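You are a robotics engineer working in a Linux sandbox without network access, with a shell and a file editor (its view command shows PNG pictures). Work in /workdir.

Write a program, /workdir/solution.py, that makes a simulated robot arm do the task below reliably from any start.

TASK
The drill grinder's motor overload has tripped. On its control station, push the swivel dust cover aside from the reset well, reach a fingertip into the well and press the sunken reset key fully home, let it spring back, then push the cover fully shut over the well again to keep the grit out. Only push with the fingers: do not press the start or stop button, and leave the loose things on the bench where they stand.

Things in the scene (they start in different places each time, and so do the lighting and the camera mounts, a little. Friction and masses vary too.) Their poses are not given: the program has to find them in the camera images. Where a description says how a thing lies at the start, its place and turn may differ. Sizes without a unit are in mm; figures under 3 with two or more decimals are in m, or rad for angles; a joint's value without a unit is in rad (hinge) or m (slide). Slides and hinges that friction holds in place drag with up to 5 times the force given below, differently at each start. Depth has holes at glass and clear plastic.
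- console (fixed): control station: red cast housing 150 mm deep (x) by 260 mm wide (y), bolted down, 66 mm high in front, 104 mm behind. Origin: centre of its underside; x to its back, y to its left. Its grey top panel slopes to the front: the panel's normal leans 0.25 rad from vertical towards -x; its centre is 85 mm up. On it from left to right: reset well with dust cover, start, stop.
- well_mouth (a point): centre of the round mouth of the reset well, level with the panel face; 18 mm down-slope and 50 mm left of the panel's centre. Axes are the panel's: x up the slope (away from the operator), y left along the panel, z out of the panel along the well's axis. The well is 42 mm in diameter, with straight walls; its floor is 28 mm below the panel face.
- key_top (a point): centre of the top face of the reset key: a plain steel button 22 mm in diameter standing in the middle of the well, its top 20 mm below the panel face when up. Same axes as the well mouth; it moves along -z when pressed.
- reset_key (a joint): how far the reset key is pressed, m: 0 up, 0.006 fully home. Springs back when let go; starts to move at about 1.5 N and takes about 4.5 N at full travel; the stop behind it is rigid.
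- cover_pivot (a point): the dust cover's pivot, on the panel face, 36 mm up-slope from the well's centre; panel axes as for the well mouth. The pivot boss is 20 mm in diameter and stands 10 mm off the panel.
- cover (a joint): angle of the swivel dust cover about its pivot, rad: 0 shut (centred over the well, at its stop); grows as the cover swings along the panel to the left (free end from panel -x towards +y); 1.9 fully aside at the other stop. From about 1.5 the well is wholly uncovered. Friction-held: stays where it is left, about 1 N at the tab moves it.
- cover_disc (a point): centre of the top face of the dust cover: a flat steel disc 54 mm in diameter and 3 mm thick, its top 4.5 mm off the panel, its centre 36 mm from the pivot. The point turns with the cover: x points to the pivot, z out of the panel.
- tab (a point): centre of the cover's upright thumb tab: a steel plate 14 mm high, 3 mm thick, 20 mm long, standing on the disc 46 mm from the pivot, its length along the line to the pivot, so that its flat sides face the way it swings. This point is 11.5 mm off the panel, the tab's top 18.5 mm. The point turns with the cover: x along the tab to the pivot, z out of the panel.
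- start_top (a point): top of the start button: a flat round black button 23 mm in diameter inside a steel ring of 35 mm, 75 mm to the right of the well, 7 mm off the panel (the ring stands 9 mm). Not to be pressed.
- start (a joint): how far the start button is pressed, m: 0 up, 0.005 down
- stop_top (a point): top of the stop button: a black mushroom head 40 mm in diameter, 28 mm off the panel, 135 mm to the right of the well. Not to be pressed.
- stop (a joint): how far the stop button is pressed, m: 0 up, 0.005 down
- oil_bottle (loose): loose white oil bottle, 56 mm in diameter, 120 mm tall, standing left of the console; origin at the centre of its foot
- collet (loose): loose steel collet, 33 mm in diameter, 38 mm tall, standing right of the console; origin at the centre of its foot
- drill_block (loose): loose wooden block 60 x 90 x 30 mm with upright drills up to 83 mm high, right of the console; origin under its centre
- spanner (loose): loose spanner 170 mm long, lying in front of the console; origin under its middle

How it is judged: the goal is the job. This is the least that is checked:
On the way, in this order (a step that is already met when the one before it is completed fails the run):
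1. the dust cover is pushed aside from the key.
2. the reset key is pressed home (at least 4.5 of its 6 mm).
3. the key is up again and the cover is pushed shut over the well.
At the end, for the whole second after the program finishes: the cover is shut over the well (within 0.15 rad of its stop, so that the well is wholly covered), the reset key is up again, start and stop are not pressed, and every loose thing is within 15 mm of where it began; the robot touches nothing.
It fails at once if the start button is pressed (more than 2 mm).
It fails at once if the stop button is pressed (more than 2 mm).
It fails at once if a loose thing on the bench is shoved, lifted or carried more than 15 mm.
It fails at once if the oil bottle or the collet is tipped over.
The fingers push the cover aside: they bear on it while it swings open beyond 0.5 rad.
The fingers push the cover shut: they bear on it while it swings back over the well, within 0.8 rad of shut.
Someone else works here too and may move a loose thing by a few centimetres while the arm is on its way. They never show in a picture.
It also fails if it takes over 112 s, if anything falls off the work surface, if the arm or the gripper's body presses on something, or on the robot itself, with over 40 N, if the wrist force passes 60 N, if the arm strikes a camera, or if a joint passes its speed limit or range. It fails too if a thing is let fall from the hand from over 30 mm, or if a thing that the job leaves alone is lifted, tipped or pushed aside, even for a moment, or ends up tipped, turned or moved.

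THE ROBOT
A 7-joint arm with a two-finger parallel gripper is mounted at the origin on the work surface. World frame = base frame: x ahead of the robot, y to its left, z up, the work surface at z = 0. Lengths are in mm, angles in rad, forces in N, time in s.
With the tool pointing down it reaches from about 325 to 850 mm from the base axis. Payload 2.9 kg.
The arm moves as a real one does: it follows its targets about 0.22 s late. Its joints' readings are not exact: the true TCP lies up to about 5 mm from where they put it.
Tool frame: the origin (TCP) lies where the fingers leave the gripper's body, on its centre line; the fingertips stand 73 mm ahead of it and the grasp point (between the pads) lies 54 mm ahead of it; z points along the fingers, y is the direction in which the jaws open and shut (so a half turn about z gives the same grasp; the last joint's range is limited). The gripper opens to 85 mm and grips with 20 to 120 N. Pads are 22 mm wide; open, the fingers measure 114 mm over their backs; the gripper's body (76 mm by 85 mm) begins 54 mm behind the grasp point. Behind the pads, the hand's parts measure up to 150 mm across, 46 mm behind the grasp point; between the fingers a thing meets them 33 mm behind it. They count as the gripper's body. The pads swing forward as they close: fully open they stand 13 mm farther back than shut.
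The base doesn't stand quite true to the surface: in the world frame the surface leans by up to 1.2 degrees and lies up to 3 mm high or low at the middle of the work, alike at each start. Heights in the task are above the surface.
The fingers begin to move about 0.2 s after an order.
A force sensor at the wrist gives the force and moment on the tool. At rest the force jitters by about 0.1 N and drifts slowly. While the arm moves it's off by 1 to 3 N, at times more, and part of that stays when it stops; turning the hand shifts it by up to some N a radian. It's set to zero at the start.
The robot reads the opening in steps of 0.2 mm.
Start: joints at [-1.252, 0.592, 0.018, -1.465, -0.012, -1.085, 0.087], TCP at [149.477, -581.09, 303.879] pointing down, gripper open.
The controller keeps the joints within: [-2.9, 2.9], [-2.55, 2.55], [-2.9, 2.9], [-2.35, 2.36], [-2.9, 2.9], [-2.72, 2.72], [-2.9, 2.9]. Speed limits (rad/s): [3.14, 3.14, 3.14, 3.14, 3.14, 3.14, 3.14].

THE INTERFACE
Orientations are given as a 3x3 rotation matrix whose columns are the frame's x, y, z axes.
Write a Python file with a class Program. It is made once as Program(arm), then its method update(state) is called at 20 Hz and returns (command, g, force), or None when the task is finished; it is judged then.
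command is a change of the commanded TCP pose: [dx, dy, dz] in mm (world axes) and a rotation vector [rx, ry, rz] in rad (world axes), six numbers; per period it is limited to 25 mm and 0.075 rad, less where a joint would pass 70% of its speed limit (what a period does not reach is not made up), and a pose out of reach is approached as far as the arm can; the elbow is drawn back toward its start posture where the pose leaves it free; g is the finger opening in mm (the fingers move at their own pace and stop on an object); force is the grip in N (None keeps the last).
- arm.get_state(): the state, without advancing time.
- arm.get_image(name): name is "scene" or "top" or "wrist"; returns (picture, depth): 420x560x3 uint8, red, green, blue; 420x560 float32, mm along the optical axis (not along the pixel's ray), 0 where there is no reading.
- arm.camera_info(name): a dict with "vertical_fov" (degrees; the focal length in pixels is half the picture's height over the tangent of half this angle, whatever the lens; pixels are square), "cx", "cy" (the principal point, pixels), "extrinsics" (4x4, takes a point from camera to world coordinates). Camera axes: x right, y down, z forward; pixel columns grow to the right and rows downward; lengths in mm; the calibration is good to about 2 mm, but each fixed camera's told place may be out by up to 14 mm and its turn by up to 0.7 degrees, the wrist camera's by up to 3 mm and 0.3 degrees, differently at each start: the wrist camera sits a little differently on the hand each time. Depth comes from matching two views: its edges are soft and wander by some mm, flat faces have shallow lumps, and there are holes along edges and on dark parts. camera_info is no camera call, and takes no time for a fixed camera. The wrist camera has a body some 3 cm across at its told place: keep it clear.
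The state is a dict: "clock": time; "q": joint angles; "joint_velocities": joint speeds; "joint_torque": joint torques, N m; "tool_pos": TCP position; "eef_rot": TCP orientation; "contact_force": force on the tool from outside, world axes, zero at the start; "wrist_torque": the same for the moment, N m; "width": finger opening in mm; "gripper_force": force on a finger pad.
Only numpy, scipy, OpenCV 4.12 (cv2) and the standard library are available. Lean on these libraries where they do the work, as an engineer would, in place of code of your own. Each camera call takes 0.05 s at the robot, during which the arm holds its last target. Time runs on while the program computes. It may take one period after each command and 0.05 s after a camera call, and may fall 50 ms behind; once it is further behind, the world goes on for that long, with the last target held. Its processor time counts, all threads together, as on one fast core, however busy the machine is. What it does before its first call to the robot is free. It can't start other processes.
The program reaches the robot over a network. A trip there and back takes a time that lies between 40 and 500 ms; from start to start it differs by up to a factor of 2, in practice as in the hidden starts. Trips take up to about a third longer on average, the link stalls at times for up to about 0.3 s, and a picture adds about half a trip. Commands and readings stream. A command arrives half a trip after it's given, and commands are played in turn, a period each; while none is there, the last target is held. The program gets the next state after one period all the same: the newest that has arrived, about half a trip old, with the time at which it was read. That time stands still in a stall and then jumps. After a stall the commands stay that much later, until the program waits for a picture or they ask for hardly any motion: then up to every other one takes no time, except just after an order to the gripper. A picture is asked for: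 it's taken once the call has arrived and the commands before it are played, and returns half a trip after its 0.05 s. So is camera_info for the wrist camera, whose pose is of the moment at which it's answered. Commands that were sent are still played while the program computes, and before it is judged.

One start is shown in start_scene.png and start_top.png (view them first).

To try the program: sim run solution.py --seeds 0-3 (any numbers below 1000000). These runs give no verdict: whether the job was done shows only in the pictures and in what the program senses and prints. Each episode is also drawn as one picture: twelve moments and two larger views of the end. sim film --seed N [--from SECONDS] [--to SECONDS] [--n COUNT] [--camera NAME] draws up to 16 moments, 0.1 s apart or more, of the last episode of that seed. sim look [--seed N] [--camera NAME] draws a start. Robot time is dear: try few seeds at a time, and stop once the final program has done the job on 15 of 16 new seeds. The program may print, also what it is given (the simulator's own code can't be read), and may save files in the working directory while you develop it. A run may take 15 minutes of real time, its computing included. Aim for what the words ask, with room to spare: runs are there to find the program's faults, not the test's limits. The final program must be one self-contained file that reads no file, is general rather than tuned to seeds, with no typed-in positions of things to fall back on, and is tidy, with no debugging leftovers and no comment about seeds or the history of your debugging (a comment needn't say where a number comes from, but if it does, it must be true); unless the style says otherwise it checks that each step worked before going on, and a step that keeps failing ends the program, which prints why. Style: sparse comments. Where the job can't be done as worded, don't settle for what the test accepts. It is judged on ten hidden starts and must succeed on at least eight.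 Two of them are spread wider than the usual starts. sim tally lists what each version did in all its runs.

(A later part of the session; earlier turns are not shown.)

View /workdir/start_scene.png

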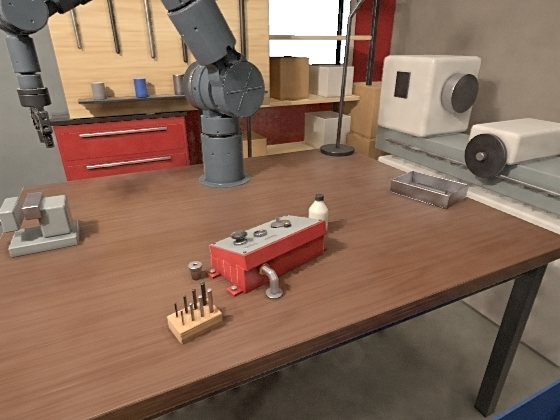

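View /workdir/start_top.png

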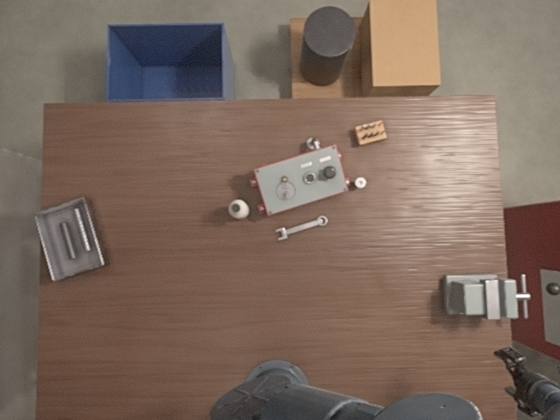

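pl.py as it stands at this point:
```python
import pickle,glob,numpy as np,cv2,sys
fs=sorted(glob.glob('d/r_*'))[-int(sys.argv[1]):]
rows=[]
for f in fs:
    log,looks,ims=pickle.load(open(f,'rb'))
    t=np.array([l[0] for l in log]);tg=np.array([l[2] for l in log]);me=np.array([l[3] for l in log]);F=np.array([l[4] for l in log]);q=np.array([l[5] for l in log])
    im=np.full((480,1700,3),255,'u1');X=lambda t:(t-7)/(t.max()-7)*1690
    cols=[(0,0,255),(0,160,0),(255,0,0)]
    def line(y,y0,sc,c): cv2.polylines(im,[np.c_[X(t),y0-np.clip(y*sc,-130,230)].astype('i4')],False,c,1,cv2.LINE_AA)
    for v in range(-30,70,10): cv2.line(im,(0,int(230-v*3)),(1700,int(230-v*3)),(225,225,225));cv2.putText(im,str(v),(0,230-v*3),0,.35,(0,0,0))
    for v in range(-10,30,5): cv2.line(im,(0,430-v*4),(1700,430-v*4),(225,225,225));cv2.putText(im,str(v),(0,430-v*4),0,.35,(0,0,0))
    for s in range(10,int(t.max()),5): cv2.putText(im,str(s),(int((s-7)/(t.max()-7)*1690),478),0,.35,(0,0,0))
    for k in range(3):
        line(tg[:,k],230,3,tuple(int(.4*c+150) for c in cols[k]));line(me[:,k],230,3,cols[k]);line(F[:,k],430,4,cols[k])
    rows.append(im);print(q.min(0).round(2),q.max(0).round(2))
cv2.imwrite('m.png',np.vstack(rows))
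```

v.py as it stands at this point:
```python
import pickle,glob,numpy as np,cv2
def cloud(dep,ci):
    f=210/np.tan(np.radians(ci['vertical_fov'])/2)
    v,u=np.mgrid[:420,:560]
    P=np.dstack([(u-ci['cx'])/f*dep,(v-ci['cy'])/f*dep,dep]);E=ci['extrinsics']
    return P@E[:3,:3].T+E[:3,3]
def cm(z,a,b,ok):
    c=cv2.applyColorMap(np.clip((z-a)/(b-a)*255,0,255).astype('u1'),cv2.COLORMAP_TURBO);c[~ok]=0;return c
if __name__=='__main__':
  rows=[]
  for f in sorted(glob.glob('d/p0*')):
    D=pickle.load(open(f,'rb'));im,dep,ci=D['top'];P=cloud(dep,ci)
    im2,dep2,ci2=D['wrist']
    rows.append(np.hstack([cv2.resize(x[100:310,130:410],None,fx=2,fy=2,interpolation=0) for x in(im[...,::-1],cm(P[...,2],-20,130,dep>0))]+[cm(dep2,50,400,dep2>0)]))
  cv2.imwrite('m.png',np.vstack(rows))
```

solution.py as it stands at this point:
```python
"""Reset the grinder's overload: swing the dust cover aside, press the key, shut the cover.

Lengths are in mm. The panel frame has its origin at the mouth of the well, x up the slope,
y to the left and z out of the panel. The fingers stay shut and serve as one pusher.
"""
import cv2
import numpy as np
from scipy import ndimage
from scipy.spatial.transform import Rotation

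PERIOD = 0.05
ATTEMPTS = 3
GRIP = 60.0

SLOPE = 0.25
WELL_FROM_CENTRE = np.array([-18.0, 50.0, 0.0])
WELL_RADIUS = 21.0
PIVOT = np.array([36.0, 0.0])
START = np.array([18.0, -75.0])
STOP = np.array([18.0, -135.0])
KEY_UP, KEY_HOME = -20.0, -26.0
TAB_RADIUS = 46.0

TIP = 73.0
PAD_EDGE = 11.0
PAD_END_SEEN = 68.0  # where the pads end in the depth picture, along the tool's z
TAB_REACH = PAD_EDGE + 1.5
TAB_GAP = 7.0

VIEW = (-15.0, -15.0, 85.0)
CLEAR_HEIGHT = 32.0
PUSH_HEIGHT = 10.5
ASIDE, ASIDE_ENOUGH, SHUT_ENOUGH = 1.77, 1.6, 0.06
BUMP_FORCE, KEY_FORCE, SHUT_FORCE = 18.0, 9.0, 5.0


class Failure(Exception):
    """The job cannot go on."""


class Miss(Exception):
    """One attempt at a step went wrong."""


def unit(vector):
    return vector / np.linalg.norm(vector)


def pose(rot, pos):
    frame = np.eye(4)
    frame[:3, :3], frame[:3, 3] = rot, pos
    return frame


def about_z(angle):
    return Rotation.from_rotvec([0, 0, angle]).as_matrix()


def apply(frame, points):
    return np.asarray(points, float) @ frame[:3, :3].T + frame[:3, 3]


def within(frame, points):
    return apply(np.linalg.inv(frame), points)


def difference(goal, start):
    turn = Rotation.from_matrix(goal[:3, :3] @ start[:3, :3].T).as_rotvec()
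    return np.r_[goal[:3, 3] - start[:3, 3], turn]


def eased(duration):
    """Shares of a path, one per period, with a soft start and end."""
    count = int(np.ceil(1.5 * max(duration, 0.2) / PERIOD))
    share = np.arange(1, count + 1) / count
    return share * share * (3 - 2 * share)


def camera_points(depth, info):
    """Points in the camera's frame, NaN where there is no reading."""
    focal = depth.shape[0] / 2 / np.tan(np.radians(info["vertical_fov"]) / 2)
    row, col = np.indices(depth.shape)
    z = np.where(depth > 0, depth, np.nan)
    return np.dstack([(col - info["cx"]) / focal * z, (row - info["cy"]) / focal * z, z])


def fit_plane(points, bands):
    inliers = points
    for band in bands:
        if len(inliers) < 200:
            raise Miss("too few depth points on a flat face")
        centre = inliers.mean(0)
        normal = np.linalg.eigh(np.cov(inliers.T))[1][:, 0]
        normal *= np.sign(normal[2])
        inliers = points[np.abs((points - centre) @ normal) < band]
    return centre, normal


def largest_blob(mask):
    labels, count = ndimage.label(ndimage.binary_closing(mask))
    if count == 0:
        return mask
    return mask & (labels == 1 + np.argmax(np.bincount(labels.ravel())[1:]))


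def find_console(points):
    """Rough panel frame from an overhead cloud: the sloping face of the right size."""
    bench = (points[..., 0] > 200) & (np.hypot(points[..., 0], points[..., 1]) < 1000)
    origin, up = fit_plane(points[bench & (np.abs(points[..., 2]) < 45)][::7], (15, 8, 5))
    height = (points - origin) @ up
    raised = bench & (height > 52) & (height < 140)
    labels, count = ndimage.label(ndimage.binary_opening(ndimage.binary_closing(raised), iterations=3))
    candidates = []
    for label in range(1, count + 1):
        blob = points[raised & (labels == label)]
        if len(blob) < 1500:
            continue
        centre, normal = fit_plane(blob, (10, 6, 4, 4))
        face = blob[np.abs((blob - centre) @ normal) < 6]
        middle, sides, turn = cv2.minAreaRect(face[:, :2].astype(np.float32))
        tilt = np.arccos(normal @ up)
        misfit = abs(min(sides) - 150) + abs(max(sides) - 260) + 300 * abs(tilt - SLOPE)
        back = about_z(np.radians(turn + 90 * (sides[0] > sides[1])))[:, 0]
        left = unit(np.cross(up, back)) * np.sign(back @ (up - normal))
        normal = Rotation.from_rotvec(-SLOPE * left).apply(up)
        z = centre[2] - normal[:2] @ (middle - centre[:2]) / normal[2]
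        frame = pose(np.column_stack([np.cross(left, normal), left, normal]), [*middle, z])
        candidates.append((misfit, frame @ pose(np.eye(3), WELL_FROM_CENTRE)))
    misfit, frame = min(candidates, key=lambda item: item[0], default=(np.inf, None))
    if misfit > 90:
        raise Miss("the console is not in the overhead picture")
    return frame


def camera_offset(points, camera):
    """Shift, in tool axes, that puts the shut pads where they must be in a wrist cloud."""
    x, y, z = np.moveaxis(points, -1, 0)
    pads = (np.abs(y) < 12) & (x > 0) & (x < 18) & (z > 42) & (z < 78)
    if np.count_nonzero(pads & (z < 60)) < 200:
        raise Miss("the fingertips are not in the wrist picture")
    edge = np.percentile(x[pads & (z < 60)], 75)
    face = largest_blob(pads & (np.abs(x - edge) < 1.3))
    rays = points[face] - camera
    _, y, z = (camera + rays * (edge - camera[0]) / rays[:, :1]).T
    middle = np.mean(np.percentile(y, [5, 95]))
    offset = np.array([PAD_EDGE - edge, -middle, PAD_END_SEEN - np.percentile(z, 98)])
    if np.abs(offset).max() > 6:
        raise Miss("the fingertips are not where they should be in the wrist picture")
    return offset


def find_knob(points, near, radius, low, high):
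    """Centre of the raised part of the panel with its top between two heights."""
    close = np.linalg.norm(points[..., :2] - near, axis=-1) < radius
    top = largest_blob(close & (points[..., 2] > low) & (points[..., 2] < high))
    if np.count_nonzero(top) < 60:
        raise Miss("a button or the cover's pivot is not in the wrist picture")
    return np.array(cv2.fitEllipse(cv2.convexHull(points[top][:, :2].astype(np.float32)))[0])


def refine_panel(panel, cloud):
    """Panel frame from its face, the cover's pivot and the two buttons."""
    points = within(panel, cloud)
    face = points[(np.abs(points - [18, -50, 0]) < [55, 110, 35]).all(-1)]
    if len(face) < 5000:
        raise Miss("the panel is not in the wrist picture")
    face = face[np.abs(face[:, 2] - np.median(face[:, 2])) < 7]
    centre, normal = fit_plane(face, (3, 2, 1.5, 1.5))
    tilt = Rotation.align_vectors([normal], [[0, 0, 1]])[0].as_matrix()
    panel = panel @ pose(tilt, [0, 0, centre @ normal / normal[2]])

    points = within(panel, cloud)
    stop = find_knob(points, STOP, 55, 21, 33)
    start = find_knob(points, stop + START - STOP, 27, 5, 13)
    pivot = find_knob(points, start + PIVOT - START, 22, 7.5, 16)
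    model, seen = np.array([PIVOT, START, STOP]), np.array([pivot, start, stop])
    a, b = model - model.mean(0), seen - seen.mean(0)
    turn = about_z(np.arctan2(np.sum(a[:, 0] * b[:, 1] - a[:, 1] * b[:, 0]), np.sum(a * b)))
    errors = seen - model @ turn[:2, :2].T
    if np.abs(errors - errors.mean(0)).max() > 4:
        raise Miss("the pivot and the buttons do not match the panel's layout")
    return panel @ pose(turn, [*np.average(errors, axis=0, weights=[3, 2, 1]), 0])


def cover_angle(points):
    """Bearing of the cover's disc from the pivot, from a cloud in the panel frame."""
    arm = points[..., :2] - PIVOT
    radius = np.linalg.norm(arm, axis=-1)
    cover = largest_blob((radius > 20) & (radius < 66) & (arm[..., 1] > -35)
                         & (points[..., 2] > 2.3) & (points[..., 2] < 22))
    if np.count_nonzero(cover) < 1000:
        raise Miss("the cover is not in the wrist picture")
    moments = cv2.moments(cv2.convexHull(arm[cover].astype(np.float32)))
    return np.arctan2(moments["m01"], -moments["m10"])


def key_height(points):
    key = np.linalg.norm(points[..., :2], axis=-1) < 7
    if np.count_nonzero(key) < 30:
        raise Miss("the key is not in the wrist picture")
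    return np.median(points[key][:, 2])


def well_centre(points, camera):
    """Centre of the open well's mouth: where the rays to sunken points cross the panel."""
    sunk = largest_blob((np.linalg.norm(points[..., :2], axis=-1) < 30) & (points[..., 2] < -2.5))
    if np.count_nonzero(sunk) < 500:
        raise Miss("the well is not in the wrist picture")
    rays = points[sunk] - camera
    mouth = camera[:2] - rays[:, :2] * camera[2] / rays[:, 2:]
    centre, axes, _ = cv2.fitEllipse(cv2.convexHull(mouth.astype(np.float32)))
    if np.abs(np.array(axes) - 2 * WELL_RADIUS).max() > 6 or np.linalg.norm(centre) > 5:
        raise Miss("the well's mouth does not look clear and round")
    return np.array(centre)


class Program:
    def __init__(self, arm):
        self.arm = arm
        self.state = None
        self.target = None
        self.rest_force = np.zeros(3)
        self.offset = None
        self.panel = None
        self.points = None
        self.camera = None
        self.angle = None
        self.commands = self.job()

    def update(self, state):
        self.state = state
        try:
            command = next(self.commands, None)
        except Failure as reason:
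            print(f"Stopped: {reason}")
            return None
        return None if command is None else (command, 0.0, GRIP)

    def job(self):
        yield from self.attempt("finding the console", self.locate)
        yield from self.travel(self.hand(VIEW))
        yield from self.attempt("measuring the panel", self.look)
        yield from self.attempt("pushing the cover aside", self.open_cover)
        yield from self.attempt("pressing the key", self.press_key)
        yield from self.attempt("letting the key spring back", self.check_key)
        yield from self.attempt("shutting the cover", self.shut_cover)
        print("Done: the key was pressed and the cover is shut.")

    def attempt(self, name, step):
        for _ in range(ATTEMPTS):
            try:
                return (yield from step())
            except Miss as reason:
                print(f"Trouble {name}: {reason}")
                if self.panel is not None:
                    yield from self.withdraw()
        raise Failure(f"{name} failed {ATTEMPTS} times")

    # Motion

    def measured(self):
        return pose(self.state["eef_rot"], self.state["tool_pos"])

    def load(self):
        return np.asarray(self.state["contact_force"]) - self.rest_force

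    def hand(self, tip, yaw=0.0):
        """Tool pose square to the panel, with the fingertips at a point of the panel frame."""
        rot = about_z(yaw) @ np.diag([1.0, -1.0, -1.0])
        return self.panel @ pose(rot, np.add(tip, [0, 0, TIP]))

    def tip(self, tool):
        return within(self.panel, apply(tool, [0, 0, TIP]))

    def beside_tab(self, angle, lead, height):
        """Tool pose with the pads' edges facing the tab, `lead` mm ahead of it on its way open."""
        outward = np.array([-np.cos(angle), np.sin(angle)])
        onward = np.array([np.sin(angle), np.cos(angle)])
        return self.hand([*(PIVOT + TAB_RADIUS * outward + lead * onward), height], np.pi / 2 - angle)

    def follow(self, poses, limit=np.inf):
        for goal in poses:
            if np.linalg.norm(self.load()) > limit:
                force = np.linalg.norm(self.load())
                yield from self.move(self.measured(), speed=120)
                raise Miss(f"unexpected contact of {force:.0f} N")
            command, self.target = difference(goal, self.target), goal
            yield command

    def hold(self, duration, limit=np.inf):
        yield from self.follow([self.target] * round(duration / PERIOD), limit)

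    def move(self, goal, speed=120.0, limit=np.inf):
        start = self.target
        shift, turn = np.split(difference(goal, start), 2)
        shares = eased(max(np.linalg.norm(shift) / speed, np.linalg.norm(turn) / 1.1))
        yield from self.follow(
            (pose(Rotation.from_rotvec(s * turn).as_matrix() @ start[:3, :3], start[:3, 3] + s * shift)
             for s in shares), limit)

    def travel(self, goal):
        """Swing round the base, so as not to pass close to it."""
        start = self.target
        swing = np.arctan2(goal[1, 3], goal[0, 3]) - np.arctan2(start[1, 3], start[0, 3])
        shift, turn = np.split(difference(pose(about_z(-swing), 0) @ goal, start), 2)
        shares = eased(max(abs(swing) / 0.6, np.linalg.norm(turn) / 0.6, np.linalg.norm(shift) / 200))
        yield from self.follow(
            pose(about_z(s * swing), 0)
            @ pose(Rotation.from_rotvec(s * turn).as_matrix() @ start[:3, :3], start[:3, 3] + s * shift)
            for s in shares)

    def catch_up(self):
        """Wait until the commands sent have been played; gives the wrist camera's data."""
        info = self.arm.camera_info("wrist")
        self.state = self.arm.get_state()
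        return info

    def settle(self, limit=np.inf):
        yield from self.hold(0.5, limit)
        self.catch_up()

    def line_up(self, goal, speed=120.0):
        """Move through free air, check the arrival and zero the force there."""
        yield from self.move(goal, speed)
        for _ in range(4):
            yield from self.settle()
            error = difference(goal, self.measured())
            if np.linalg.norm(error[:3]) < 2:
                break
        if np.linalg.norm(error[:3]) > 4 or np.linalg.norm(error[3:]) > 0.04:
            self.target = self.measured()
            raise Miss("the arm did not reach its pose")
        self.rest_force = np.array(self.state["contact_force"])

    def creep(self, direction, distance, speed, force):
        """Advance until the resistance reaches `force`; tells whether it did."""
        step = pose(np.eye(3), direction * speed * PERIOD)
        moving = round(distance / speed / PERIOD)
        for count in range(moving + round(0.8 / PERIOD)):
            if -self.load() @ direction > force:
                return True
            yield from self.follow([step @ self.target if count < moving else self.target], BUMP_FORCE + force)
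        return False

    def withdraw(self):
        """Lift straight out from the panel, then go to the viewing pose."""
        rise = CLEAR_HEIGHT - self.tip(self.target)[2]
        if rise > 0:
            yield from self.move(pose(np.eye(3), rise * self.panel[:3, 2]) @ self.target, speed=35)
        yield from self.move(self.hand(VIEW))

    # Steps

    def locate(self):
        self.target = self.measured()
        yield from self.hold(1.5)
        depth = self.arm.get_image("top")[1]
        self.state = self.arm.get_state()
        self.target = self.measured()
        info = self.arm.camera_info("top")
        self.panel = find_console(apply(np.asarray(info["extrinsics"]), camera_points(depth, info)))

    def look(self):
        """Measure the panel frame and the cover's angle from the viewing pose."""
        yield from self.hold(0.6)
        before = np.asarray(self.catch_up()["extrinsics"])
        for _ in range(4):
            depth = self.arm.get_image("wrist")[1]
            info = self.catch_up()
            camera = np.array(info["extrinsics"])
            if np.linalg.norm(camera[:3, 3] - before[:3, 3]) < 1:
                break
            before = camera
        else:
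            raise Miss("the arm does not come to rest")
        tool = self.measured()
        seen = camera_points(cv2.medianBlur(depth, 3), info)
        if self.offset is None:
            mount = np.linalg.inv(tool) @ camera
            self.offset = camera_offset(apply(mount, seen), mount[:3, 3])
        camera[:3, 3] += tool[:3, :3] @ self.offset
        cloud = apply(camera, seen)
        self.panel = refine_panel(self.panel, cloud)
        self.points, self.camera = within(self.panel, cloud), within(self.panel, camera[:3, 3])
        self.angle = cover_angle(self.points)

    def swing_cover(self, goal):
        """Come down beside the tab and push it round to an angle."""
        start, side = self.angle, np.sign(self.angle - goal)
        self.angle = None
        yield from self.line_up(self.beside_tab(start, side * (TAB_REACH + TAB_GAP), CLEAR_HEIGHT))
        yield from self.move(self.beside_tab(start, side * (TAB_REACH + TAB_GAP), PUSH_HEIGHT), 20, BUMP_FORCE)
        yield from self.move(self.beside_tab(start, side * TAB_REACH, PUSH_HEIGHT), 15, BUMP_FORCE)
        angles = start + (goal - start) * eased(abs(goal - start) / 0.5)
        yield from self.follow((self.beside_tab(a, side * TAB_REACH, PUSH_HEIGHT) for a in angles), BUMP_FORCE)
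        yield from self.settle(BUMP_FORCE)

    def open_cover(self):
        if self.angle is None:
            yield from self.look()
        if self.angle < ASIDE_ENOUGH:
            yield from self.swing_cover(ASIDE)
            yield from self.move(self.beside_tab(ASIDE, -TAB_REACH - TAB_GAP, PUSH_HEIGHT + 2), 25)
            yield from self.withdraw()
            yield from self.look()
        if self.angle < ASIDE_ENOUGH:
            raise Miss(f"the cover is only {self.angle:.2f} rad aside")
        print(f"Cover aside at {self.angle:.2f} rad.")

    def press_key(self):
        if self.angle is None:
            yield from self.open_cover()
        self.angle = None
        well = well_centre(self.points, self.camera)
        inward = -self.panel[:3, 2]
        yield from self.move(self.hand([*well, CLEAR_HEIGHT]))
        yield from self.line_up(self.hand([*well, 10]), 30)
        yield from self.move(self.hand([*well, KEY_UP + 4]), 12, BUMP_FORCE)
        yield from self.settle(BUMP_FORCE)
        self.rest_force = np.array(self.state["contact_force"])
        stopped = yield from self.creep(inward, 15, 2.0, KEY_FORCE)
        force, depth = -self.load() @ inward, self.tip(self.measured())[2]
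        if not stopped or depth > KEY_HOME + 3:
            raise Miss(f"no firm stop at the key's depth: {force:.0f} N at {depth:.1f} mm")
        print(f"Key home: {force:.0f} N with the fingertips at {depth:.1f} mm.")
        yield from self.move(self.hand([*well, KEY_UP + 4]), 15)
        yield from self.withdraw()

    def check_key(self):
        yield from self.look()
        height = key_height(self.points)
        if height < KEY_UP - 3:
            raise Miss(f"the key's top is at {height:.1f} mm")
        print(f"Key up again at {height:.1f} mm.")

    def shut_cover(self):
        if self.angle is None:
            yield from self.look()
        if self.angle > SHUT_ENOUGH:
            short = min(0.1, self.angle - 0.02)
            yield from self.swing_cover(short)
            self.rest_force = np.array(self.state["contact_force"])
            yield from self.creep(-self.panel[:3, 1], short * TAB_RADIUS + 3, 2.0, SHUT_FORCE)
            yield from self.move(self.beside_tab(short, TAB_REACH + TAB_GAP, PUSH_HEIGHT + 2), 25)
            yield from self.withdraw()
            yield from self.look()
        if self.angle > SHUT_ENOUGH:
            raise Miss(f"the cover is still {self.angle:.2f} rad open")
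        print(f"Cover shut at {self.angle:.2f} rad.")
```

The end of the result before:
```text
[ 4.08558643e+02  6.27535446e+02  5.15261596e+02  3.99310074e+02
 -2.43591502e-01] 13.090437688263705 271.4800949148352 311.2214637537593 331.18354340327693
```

```bash
cd /workdir; python3 - <<'E'
s=open('solution.py').read()
def rep(a,b):
    global s
    assert s.count(a)==1,a
    s=s.replace(a,b)
rep('''TAB_GAP = 7.0
''','''TAB_GAP = 7.0
WRIST_BEHIND_TIP = 350.0
WRIST_MIN_RADIUS = 355.0
''')
rep('BUMP_FORCE, KEY_FORCE, SHUT_FORCE = 18.0, 9.0, 5.0','BUMP_FORCE, KEY_FORCE, SHUT_FORCE = 18.0, 7.5, 7.0')
rep('''    key = np.linalg.norm(points[..., :2], axis=-1) < 7
''','''    key = (np.linalg.norm(points[..., :2], axis=-1) < 7) & (points[..., 2] < 25)
''')
rep('''        """Tool pose square to the panel, with the fingertips at a point of the panel frame."""
        rot = about_z(yaw) @ np.diag([1.0, -1.0, -1.0])
        return self.panel @ pose(rot, np.add(tip, [0, 0, TIP]))
''','''        """Tool pose with the fingertips at a point of the panel frame.

        It stands square to the panel, but more upright where the elbow would fold too far.
        """
        wrist = apply(self.panel, np.add(tip, [0, 0, WRIST_BEHIND_TIP]))
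        lean = np.clip((WRIST_MIN_RADIUS - np.hypot(*wrist[:2])) / WRIST_BEHIND_TIP, 0, SLOPE)
        rot = Rotation.from_rotvec([0, lean, 0]).as_matrix() @ about_z(yaw) @ np.diag([1.0, -1.0, -1.0])
        return self.panel @ pose(rot, tip - TIP * rot[:, 2])
''')
rep('''        self.target = self.measured()
        yield from self.hold(1.5)
        depth = self.arm.get_image("top")[1]
        self.state = self.arm.get_state()
        self.target = self.measured()
''','''        yield from self.hold(0.1)
        depth = self.arm.get_image("top")[1]
''')
rep('''    def job(self):
''','''    def job(self):
        self.target = self.measured()
''')
rep('''        tool = self.measured()
        seen''','''        tool = self.measured()
        if np.linalg.norm(difference(self.target, tool)[:3]) > 1.5:
            self.target = tool
        seen''')
rep('''        yield from self.settle(BUMP_FORCE)

    def open_cover''','''        yield from self.hold(0.5, BUMP_FORCE)

    def open_cover''')
rep('abs(goal - start) / 0.5)','abs(goal - start) / 0.45)')
rep('''        stopped = yield from self.creep(inward, 15, 2.0, KEY_FORCE)
''','''        stopped = yield from self.creep(inward, 7, 3.5, KEY_FORCE)
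        if not stopped:
            stopped = yield from self.creep(inward, 7, 1.0, KEY_FORCE, linger=0.8)
''')
rep('''        yield from self.move(self.hand([*well, KEY_UP + 4]), 15)
''','''        yield from self.move(self.hand([*well, KEY_UP + 4]), 10)
''')
rep('def creep(self, direction, distance, speed, force):','def creep(self, direction, distance, speed, force, linger=0.0):')
rep('round(0.8 / PERIOD)','round(linger / PERIOD)')
rep('''            short = min(0.1, self.angle - 0.02)
            yield from self.swing_cover(short)
            self.rest_force = np.array(self.state["contact_force"])
            yield from self.creep(-self.panel[:3, 1], short * TAB_RADIUS + 3, 2.0, SHUT_FORCE)
            yield from self.move(self.beside_tab(short, TAB_REACH + TAB_GAP, PUSH_HEIGHT + 2), 25)
''','''            short, onward = min(0.2, self.angle - 0.01), -self.panel[:3, 1]
            yield from self.swing_cover(short)
            yield from self.creep(onward, short * TAB_RADIUS - 2.5, 4.0, SHUT_FORCE + 4)
            drag = -self.load() @ onward
            yield from self.creep(onward, 6, 1.3, np.clip(drag + 4, SHUT_FORCE, SHUT_FORCE + 4), linger=0.8)
            yield from self.move(self.beside_tab(0, TAB_REACH + TAB_GAP, PUSH_HEIGHT + 2), 15)
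''')
open('solution.py','w').write(s)
E
cat solution.py dbg_tail.py > dbg.py; sim run dbg.py --seeds 15-16;  sim run dbg.py --seeds 18; python3 pl.py 3
```

View /workdir/m.png

```text
seed 15: ran (64.76 s, 0.59 s of it while the program computed)
  peaks (forces smoothed over 0.04 s; joint_speed as a share of its limit): {'wrist_N': 12.77, 'joint_speed': 0.28}
  printed:
     look t=7.2 off [-0.78  2.88  2.43] well [632.86 179.87  75.27] yaw -21.0 ang 0.176  err [0. 0. 0.]
     look t=23.8 off [-0.78  2.88  2.43] well [632.38 179.54  75.16] yaw -20.8 ang 1.759 [1.32 0.63] err [ 0.08 -0.05  0.02]
    Cover aside at 1.76 rad.
    Key home: 8 N with the fingertips at -25.2 mm.
     look t=41.4 off [-0.78  2.88  2.43] well [632.54 179.88  75.17] yaw -20.8 ang 1.763 [1.28 0.09] err [ 0.19  0.23 -0.01]
    Key up again at -20.0 mm.
     look t=63.2 off [-0.78  2.88  2.43] well [633.18 179.36  75.21] yaw -21.3 ang -0.001  err [0.06 0.04 0.01]
    Cover shut at -0.00 rad.
    Done: the key was pressed and the cover is shut.
seed 16: ran (57.58 s, 0.49 s of it while the program computed)
  peaks (forces smoothed over 0.04 s; joint_speed as a share of its limit): {'wrist_N': 15.45, 'joint_speed': 0.28}
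  printed:
     look t=5.3 off [1.   0.73 3.23] well [450.37  -9.4   77.35] yaw 1.5 ang 0.189  err [0. 0. 0.]
     look t=21.1 off [1.   0.73 3.23] well [451.35  -9.21  77.54] yaw 1.2 ang 1.739 [1.23 0.16] err [ 0.69 -0.    0.15]
    Cover aside at 1.74 rad.
    Key home: 8 N with the fingertips at -24.6 mm.
     look t=37.5 off [1.   0.73 3.23] well [451.2   -9.5   77.51] yaw 1.3 ang 1.745 [1.16 0.48] err [ 0.56 -0.02  0.04]
    Key up again at -20.0 mm.
     look t=56.1 off [1.   0.73 3.23] well [451.42  -9.67  77.12] yaw 1.1 ang 0.013  err [ 0.7  -0.    0.18]
    Cover shut at 0.01 rad.
    Done: the key was pressed and the cover is shut.
seed 15 drawn, picture: /workdir/pics/film_8_15.png
seed 16 drawn, picture: /workdir/pics/film_8_16.png
2 run
seed 18: ran (61.17 s, 0.48 s of it while the program computed)
  peaks (forces smoothed over 0.04 s; joint_speed as a share of its limit): {'wrist_N': 11.24, 'joint_speed': 0.27}
  printed:
     look t=5.7 off [ 1.47 -0.3   2.27] well [657.    -7.45  74.89] yaw -32.9 ang 0.309  err [0. 0. 0.]
     look t=20.6 off [ 1.47 -0.3   2.27] well [656.87  -7.72  74.99] yaw -33.0 ang 1.810 [1.6  0.74] err [ 0.03 -0.28  0.12]
    Cover aside at 1.81 rad.
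    Key home: 8 N with the fingertips at -26.1 mm.
     look t=38.7 off [ 1.47 -0.3   2.27] well [657.21  -7.98  75.07] yaw -33.3 ang 1.787 [1.01 0.59] err [ 0.18  0.27 -0.07]
    Key up again at -20.0 mm.
     look t=59.7 off [ 1.47 -0.3   2.27] well [657.72  -8.04  75.01] yaw -33.5 ang 0.002  err [0.08 0.02 0.01]
    Cover shut at 0.00 rad.
    Done: the key was pressed and the cover is shut.
seed 18 drawn, picture: /workdir/pics/film_9_18.png
1 run
[-1.25  0.28 -0.53 -2.31 -0.11 -1.08 -1.66] [ 0.45  0.67  0.07 -1.47  0.62 -0.11  0.09]
[-1.25  0.58 -0.41 -1.77 -0.45 -1.08 -0.6 ] [ 0.71  0.95  0.11 -1.33  0.2  -0.52  1.08]
[-1.25  0.59 -0.41 -1.77 -0.42 -1.08 -0.68] [ 0.41  0.94  0.08 -1.34  0.21 -0.5   1.03]
```

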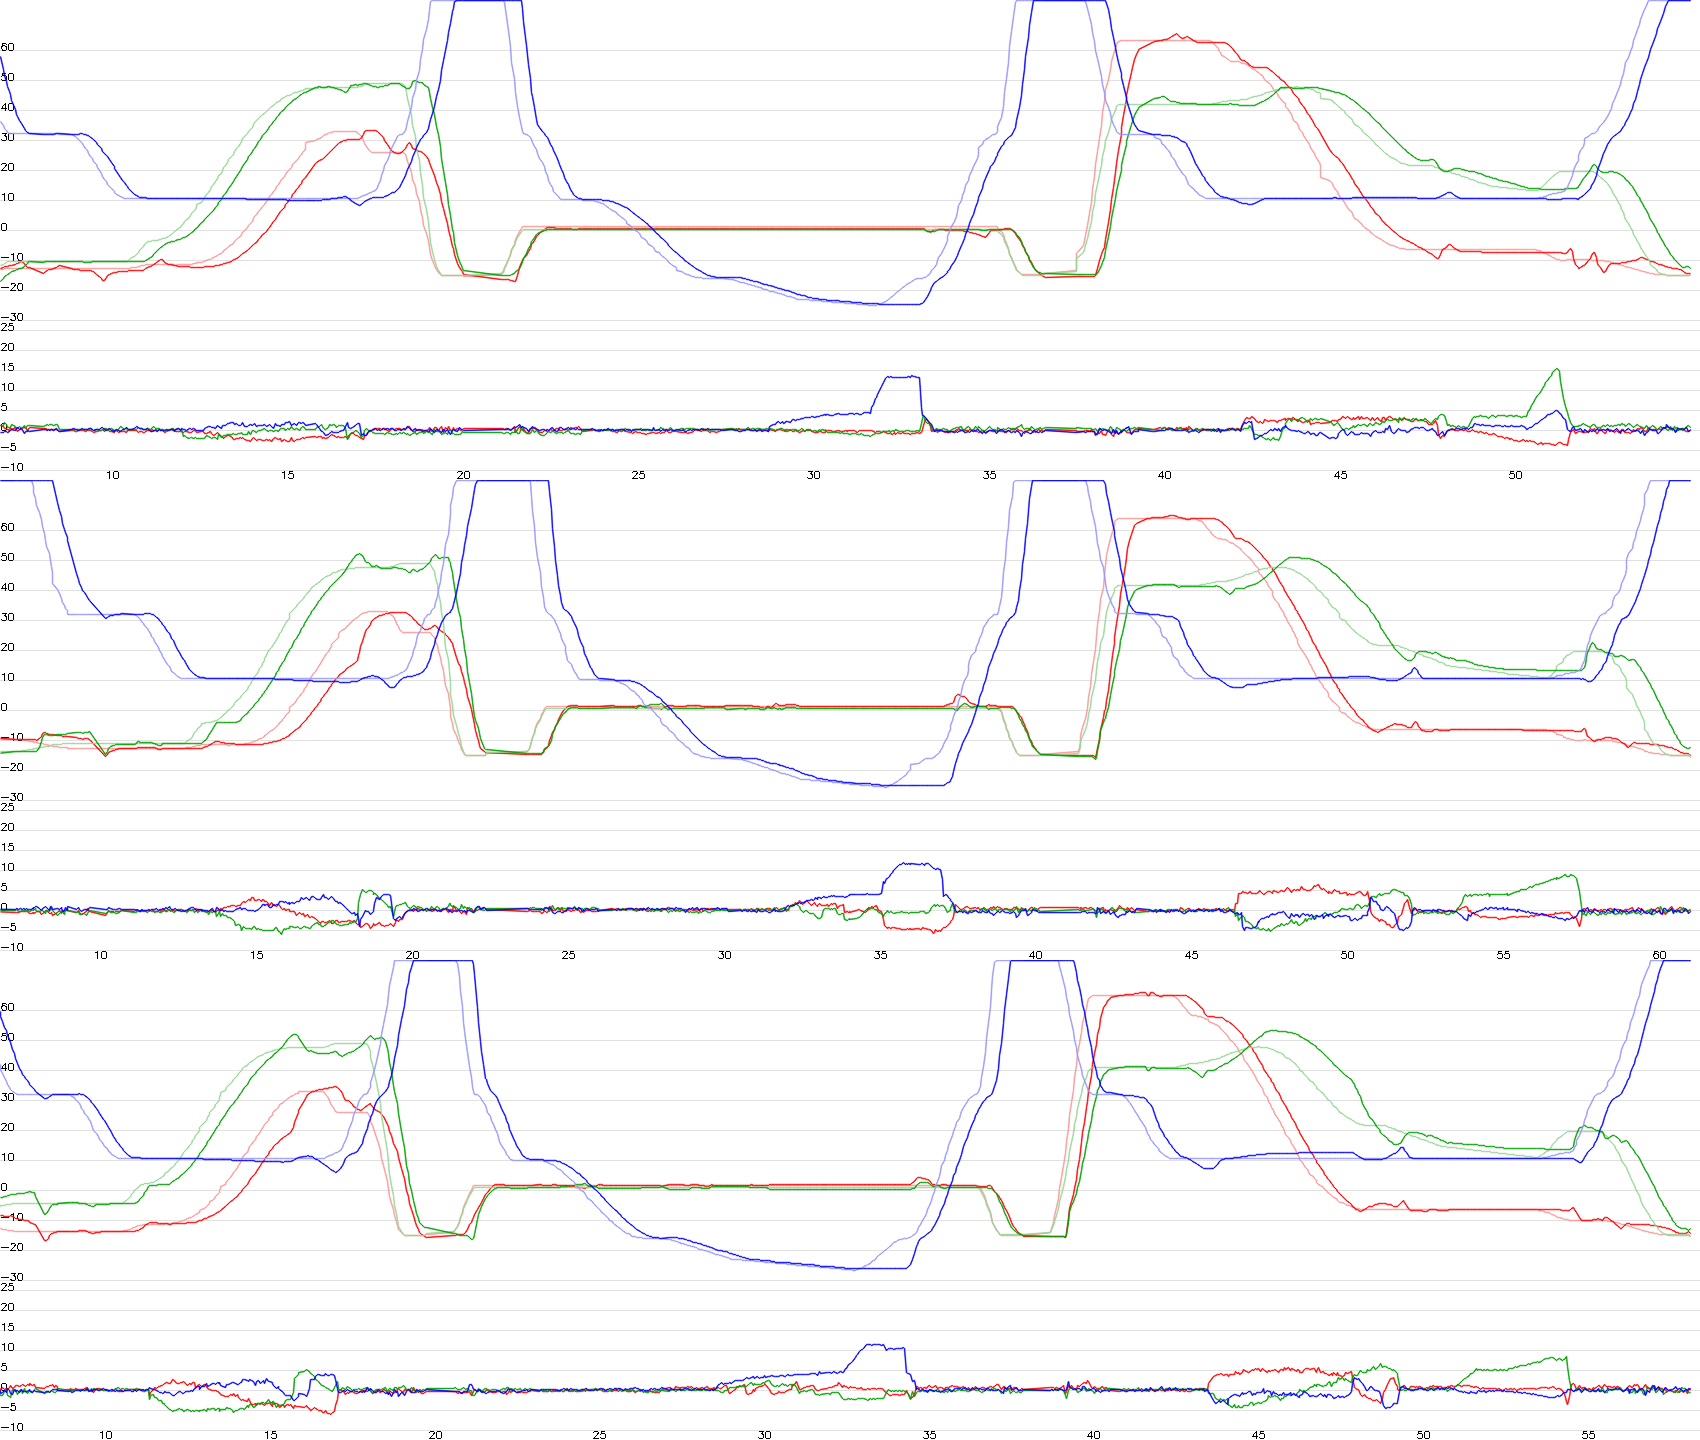

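```bash
cd /workdir; cat > a7.py <<'E'
from solution import *
from v import cm
import pickle,glob
np.set_printoptions(precision=2,suppress=True,linewidth=150)
A=[];B=[]
for f in sorted(glob.glob('d/r_*')):
    log,looks,ims=pickle.load(open(f,'rb'));p,cam,W=looks[1];im=[i for i in ims if i[0]=='wrist'][-2][1]
    sunk = largest_blob((np.linalg.norm(p[..., :2], axis=-1) < 30) & (p[..., 2] < -2.5))
    rays=p[sunk]-cam;m=cam[:2]-rays[:,:2]*cam[2]/rays[:,2:]
    print(sunk.sum(),np.array(cv2.fitEllipse(cv2.convexHull(m.astype('f4')))[:2]).ravel(),m.min(0),m.max(0),find_knob(p,PIVOT,22,7.5,16))
    A.append(cv2.resize(im[110:270,200:360,::-1],(320,320),interpolation=cv2.INTER_CUBIC));B.append(cv2.resize(cm(np.nan_to_num(p[...,2]),-30,20,np.isfinite(p[...,2]))[110:270,200:360],(320,320),interpolation=0))
cv2.imwrite('m.png',np.vstack([np.hstack(A),np.hstack(B)]))
E
python3 a7.py
cat > scan.py <<'E'
import subprocess,cv2,numpy as np,os
for s in range(100,180):
    p=subprocess.run(f'sim look --seed {s} --camera top',shell=True,capture_output=True,text=True).stdout.split()[-1]
    im=cv2.imread(p);os.remove(p);h=cv2.cvtColor(im,cv2.COLOR_BGR2HSV)
    m=((h[...,1]<35)&(h[...,2]>110)).astype('u1');m[:105]=0;m[330:]=0;m[:,:115]=0;m[:,435:]=0
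    m=cv2.morphologyEx(cv2.morphologyEx(m,cv2.MORPH_CLOSE,np.ones((3,3))),cv2.MORPH_OPEN,np.ones((7,7)))
    cs=cv2.findContours(m,0,2)[0]
    if not cs: continue
    (x,y),(a,b),t=cv2.minAreaRect(max(cs,key=cv2.contourArea));t=(t+(90 if a<b else 0)+90)%180-90
    print(s,round(x),round(y),round(t),round(max(a,b)))
E
python3 scan.py > scan.txt; for k in 2 3 4; do sort -n -k$k scan.txt | sed -n '1,3p'; sort -n -k$k scan.txt | tail -4; echo; done
```

View /workdir/m.png

```text
2265 [ 1.24 -0.11 41.08 42.19] [-19.65 -20.07] [22.11 20.62] [36.07 -0.09]
2097 [ 1.03  0.44 41.47 42.49] [-20.4  -19.84] [21.18 21.93] [36.13 -0.07]
2361 [ 1.22  0.19 41.43 41.95] [-19.86 -20.37] [21.21 21.39] [36.06 -0.09]
2377 [ 1.3   0.63 41.65 42.32] [-19.8  -20.05] [21.42 21.43] [36.1  0. ]
2253 [ 1.62  0.72 41.46 41.63] [-18.92 -19.66] [22.35 21.73] [36.   -0.11]
172 220 259 -1 84
119 223 210 -12 84
161 224 215 -1 81
113 346 254 9 86
168 346 211 -13 82
123 353 232 30 82
106 358 230 6 84

115 311 165 16 85
101 269 167 -18 84
109 288 174 28 84
126 244 244 -21 83
169 264 244 -19 83
113 346 254 9 86
172 220 259 -1 84

135 283 200 -51 83
142 287 192 -40 83
127 284 195 -39 84
130 338 230 30 83
117 318 242 31 84
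157 265 185 31 82
175 320 236 45 83
```

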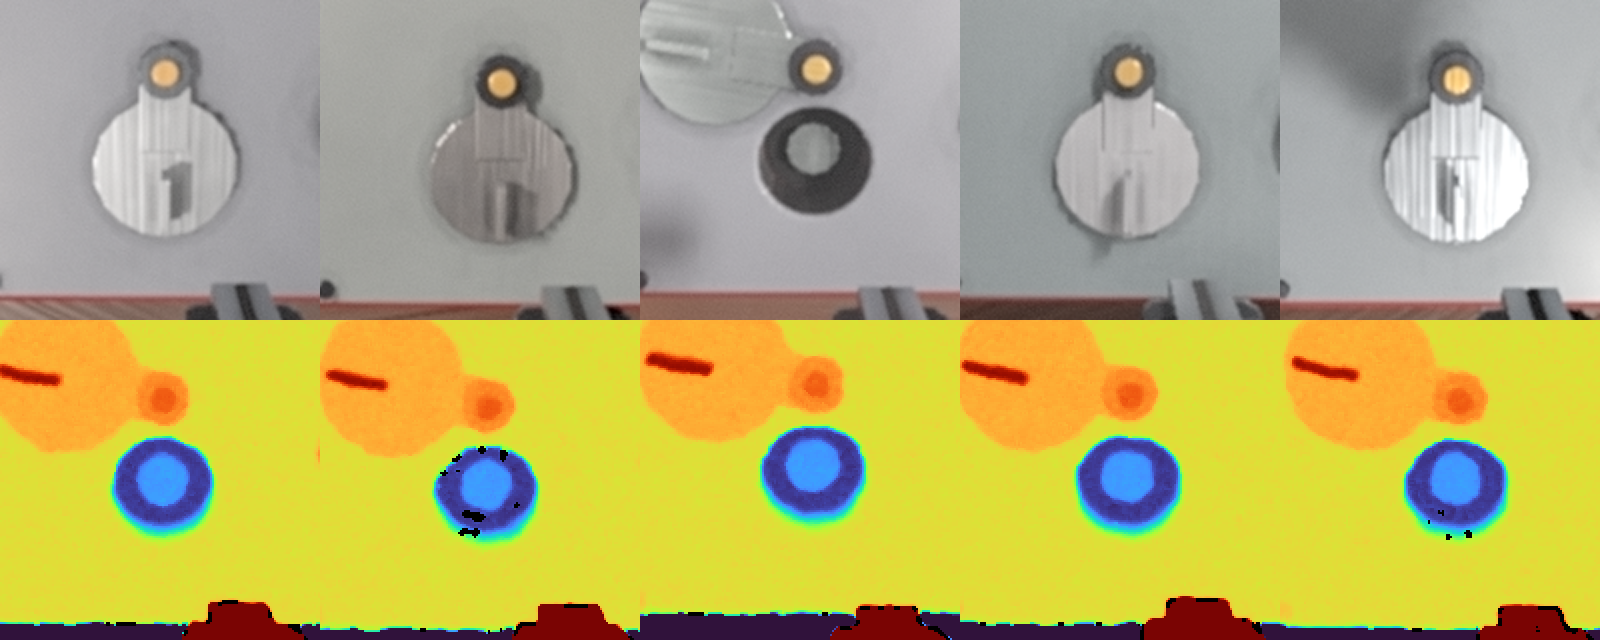

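```bash
cd /workdir; python3 - <<'E'
s=open('solution.py').read()
def rep(a,b):
    global s
    assert s.count(a)==1,a
    s=s.replace(a,b)
rep('PAD_END_SEEN = 68.0','PAD_END_SEEN = 67.5')
rep('PUSH_HEIGHT = 10.5','PUSH_HEIGHT = 11.5')
rep('WRIST_MIN_RADIUS = 355.0','WRIST_MIN_RADIUS = 362.0')
rep('18.0, 7.5, 7.0','18.0, 8.5, 7.0')
rep('min(0.2, self.angle','min(0.25, self.angle')
rep('short * TAB_RADIUS - 2.5','short * TAB_RADIUS - 4')
rep('self.creep(onward, 6, 1.3','self.creep(onward, 7.5, 1.3')
rep('''        stopped = yield from self.creep(inward, 7, 3.5, KEY_FORCE)
        if not stopped:
            stopped = yield from self.creep(inward, 7, 1.0, KEY_FORCE, linger=0.8)
''','''        yield from self.creep(inward, 7, 3.5, KEY_FORCE)
        yield from self.creep(inward, 7, 1.0, KEY_FORCE, linger=0.8)
        self.catch_up()
''')
rep('if not stopped or depth > KEY_HOME + 3:','if force < KEY_FORCE - 1.5 or not KEY_HOME - 3 < depth < KEY_HOME + 3.5:')
rep('''`force`; tells whether it did."""''','''`force`, or by `distance` at most."""''')
rep('''                return True
''','''                return
''')
rep('''        return False
''','')
open('solution.py','w').write(s)
E
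cat solution.py dbg_tail.py > dbg.py; for s in 113 135 175; do sim run dbg.py --seeds $s; done; python3 pl.py 3
```

View /workdir/m.png

```text
seed 113: ran (62.58 s, 0.42 s of it while the program computed)
  peaks (forces smoothed over 0.04 s; joint_speed as a share of its limit): {'wrist_N': 16.91, 'joint_speed': 0.29}
  printed:
     look t=5.0 off [-3.04  0.38  0.15] well [ 431.04 -150.42   79.16] yaw -9.0 ang 0.131  err [0. 0. 0.]
     look t=21.1 off [-3.04  0.38  0.15] well [ 430.31 -150.19   78.96] yaw -8.7 ang 1.833 [ 1.38 -0.14] err [ 0.29 -0.14  0.06]
    Cover aside at 1.83 rad.
    Key home: 12 N with the fingertips at -26.3 mm.
     look t=39.8 off [-3.04  0.38  0.15] well [ 430.57 -149.79   79.1 ] yaw -8.6 ang 1.829 [ 1.26 -0.37] err [ 0.18 -0.16  0.01]
    Key up again at -20.0 mm.
     look t=61.0 off [-3.04  0.38  0.15] well [ 429.98 -150.22   78.51] yaw -8.5 ang -0.003  err [ 0.26 -0.13  0.08]
    Cover shut at -0.00 rad.
    Done: the key was pressed and the cover is shut.
seed 113 drawn, picture: /workdir/pics/film_10_113.png
1 run
seed 135: ran (63.79 s, 0.44 s of it while the program computed)
  peaks (forces smoothed over 0.04 s; joint_speed as a share of its limit): {'wrist_N': 15.41, 'joint_speed': 0.3}
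  printed:
     look t=5.1 off [ 0.79  1.23 -3.6 ] well [558.25 -18.13  77.46] yaw 50.3 ang 0.069  err [0. 0. 0.]
     look t=21.0 off [ 0.79  1.23 -3.6 ] well [559.61 -17.48  77.49] yaw 49.7 ang 1.766 [0.37 0.35] err [-0.21 -0.03 -0.17]
    Cover aside at 1.77 rad.
    Key home: 12 N with the fingertips at -26.3 mm.
     look t=40.5 off [ 0.79  1.23 -3.6 ] well [559.29 -19.52  77.09] yaw 50.7 ang 1.831 [2.35 1.44] err [ 0.06 -0.01  0.02]
    Key up again at -20.2 mm.
     look t=62.3 off [ 0.79  1.23 -3.6 ] well [559.63 -17.89  77.37] yaw 49.8 ang 0.021  err [ 0.06 -0.05  0.02]
    Cover shut at 0.02 rad.
    Done: the key was pressed and the cover is shut.
seed 135 drawn, picture: /workdir/pics/film_11_135.png
1 run
seed 175: ran (63.12 s, 0.48 s of it while the program computed)
  peaks (forces smoothed over 0.04 s; joint_speed as a share of its limit): {'wrist_N': 16.22, 'joint_speed': 0.25}
  printed:
     look t=5.4 off [ 1.69 -0.97 -0.9 ] well [491.32 -86.3   76.25] yaw -46.1 ang 0.035  err [0. 0. 0.]
     look t=21.9 off [ 1.69 -0.97 -0.9 ] well [491.4  -87.44  76.48] yaw -46.6 ang 1.756 [1.23 0.44] err [ 0.38  0.67 -0.49]
    Cover aside at 1.76 rad.
    Key home: 12 N with the fingertips at -24.7 mm.
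     look t=39.5 off [ 1.69 -0.97 -0.9 ] well [491.76 -87.1   76.32] yaw -46.6 ang 1.757 [0.95 0.52] err [ 0.1  -0.7   0.06]
    Key up again at -20.0 mm.
     look t=61.6 off [ 1.69 -0.97 -0.9 ] well [491.5  -87.1   76.34] yaw -46.6 ang 0.007  err [0.15 0.02 0.02]
    Cover shut at 0.01 rad.
    Done: the key was pressed and the cover is shut.
seed 175 drawn, picture: /workdir/pics/film_12_175.png
1 run
[-1.25  0.3  -0.5  -2.31 -0.07 -1.08 -1.88] [ 0.11  0.65  0.1  -1.47  0.64 -0.13  0.09]
[-1.25  0.45 -0.19 -1.97 -0.04 -1.08 -2.76] [ 0.1   0.72  0.43 -1.47  0.52 -0.48  0.09]
[-1.25  0.46 -0.62 -2.18 -0.45 -1.08 -0.64] [ 0.52  0.84  0.02 -1.47  0.4  -0.25  1.01]
```

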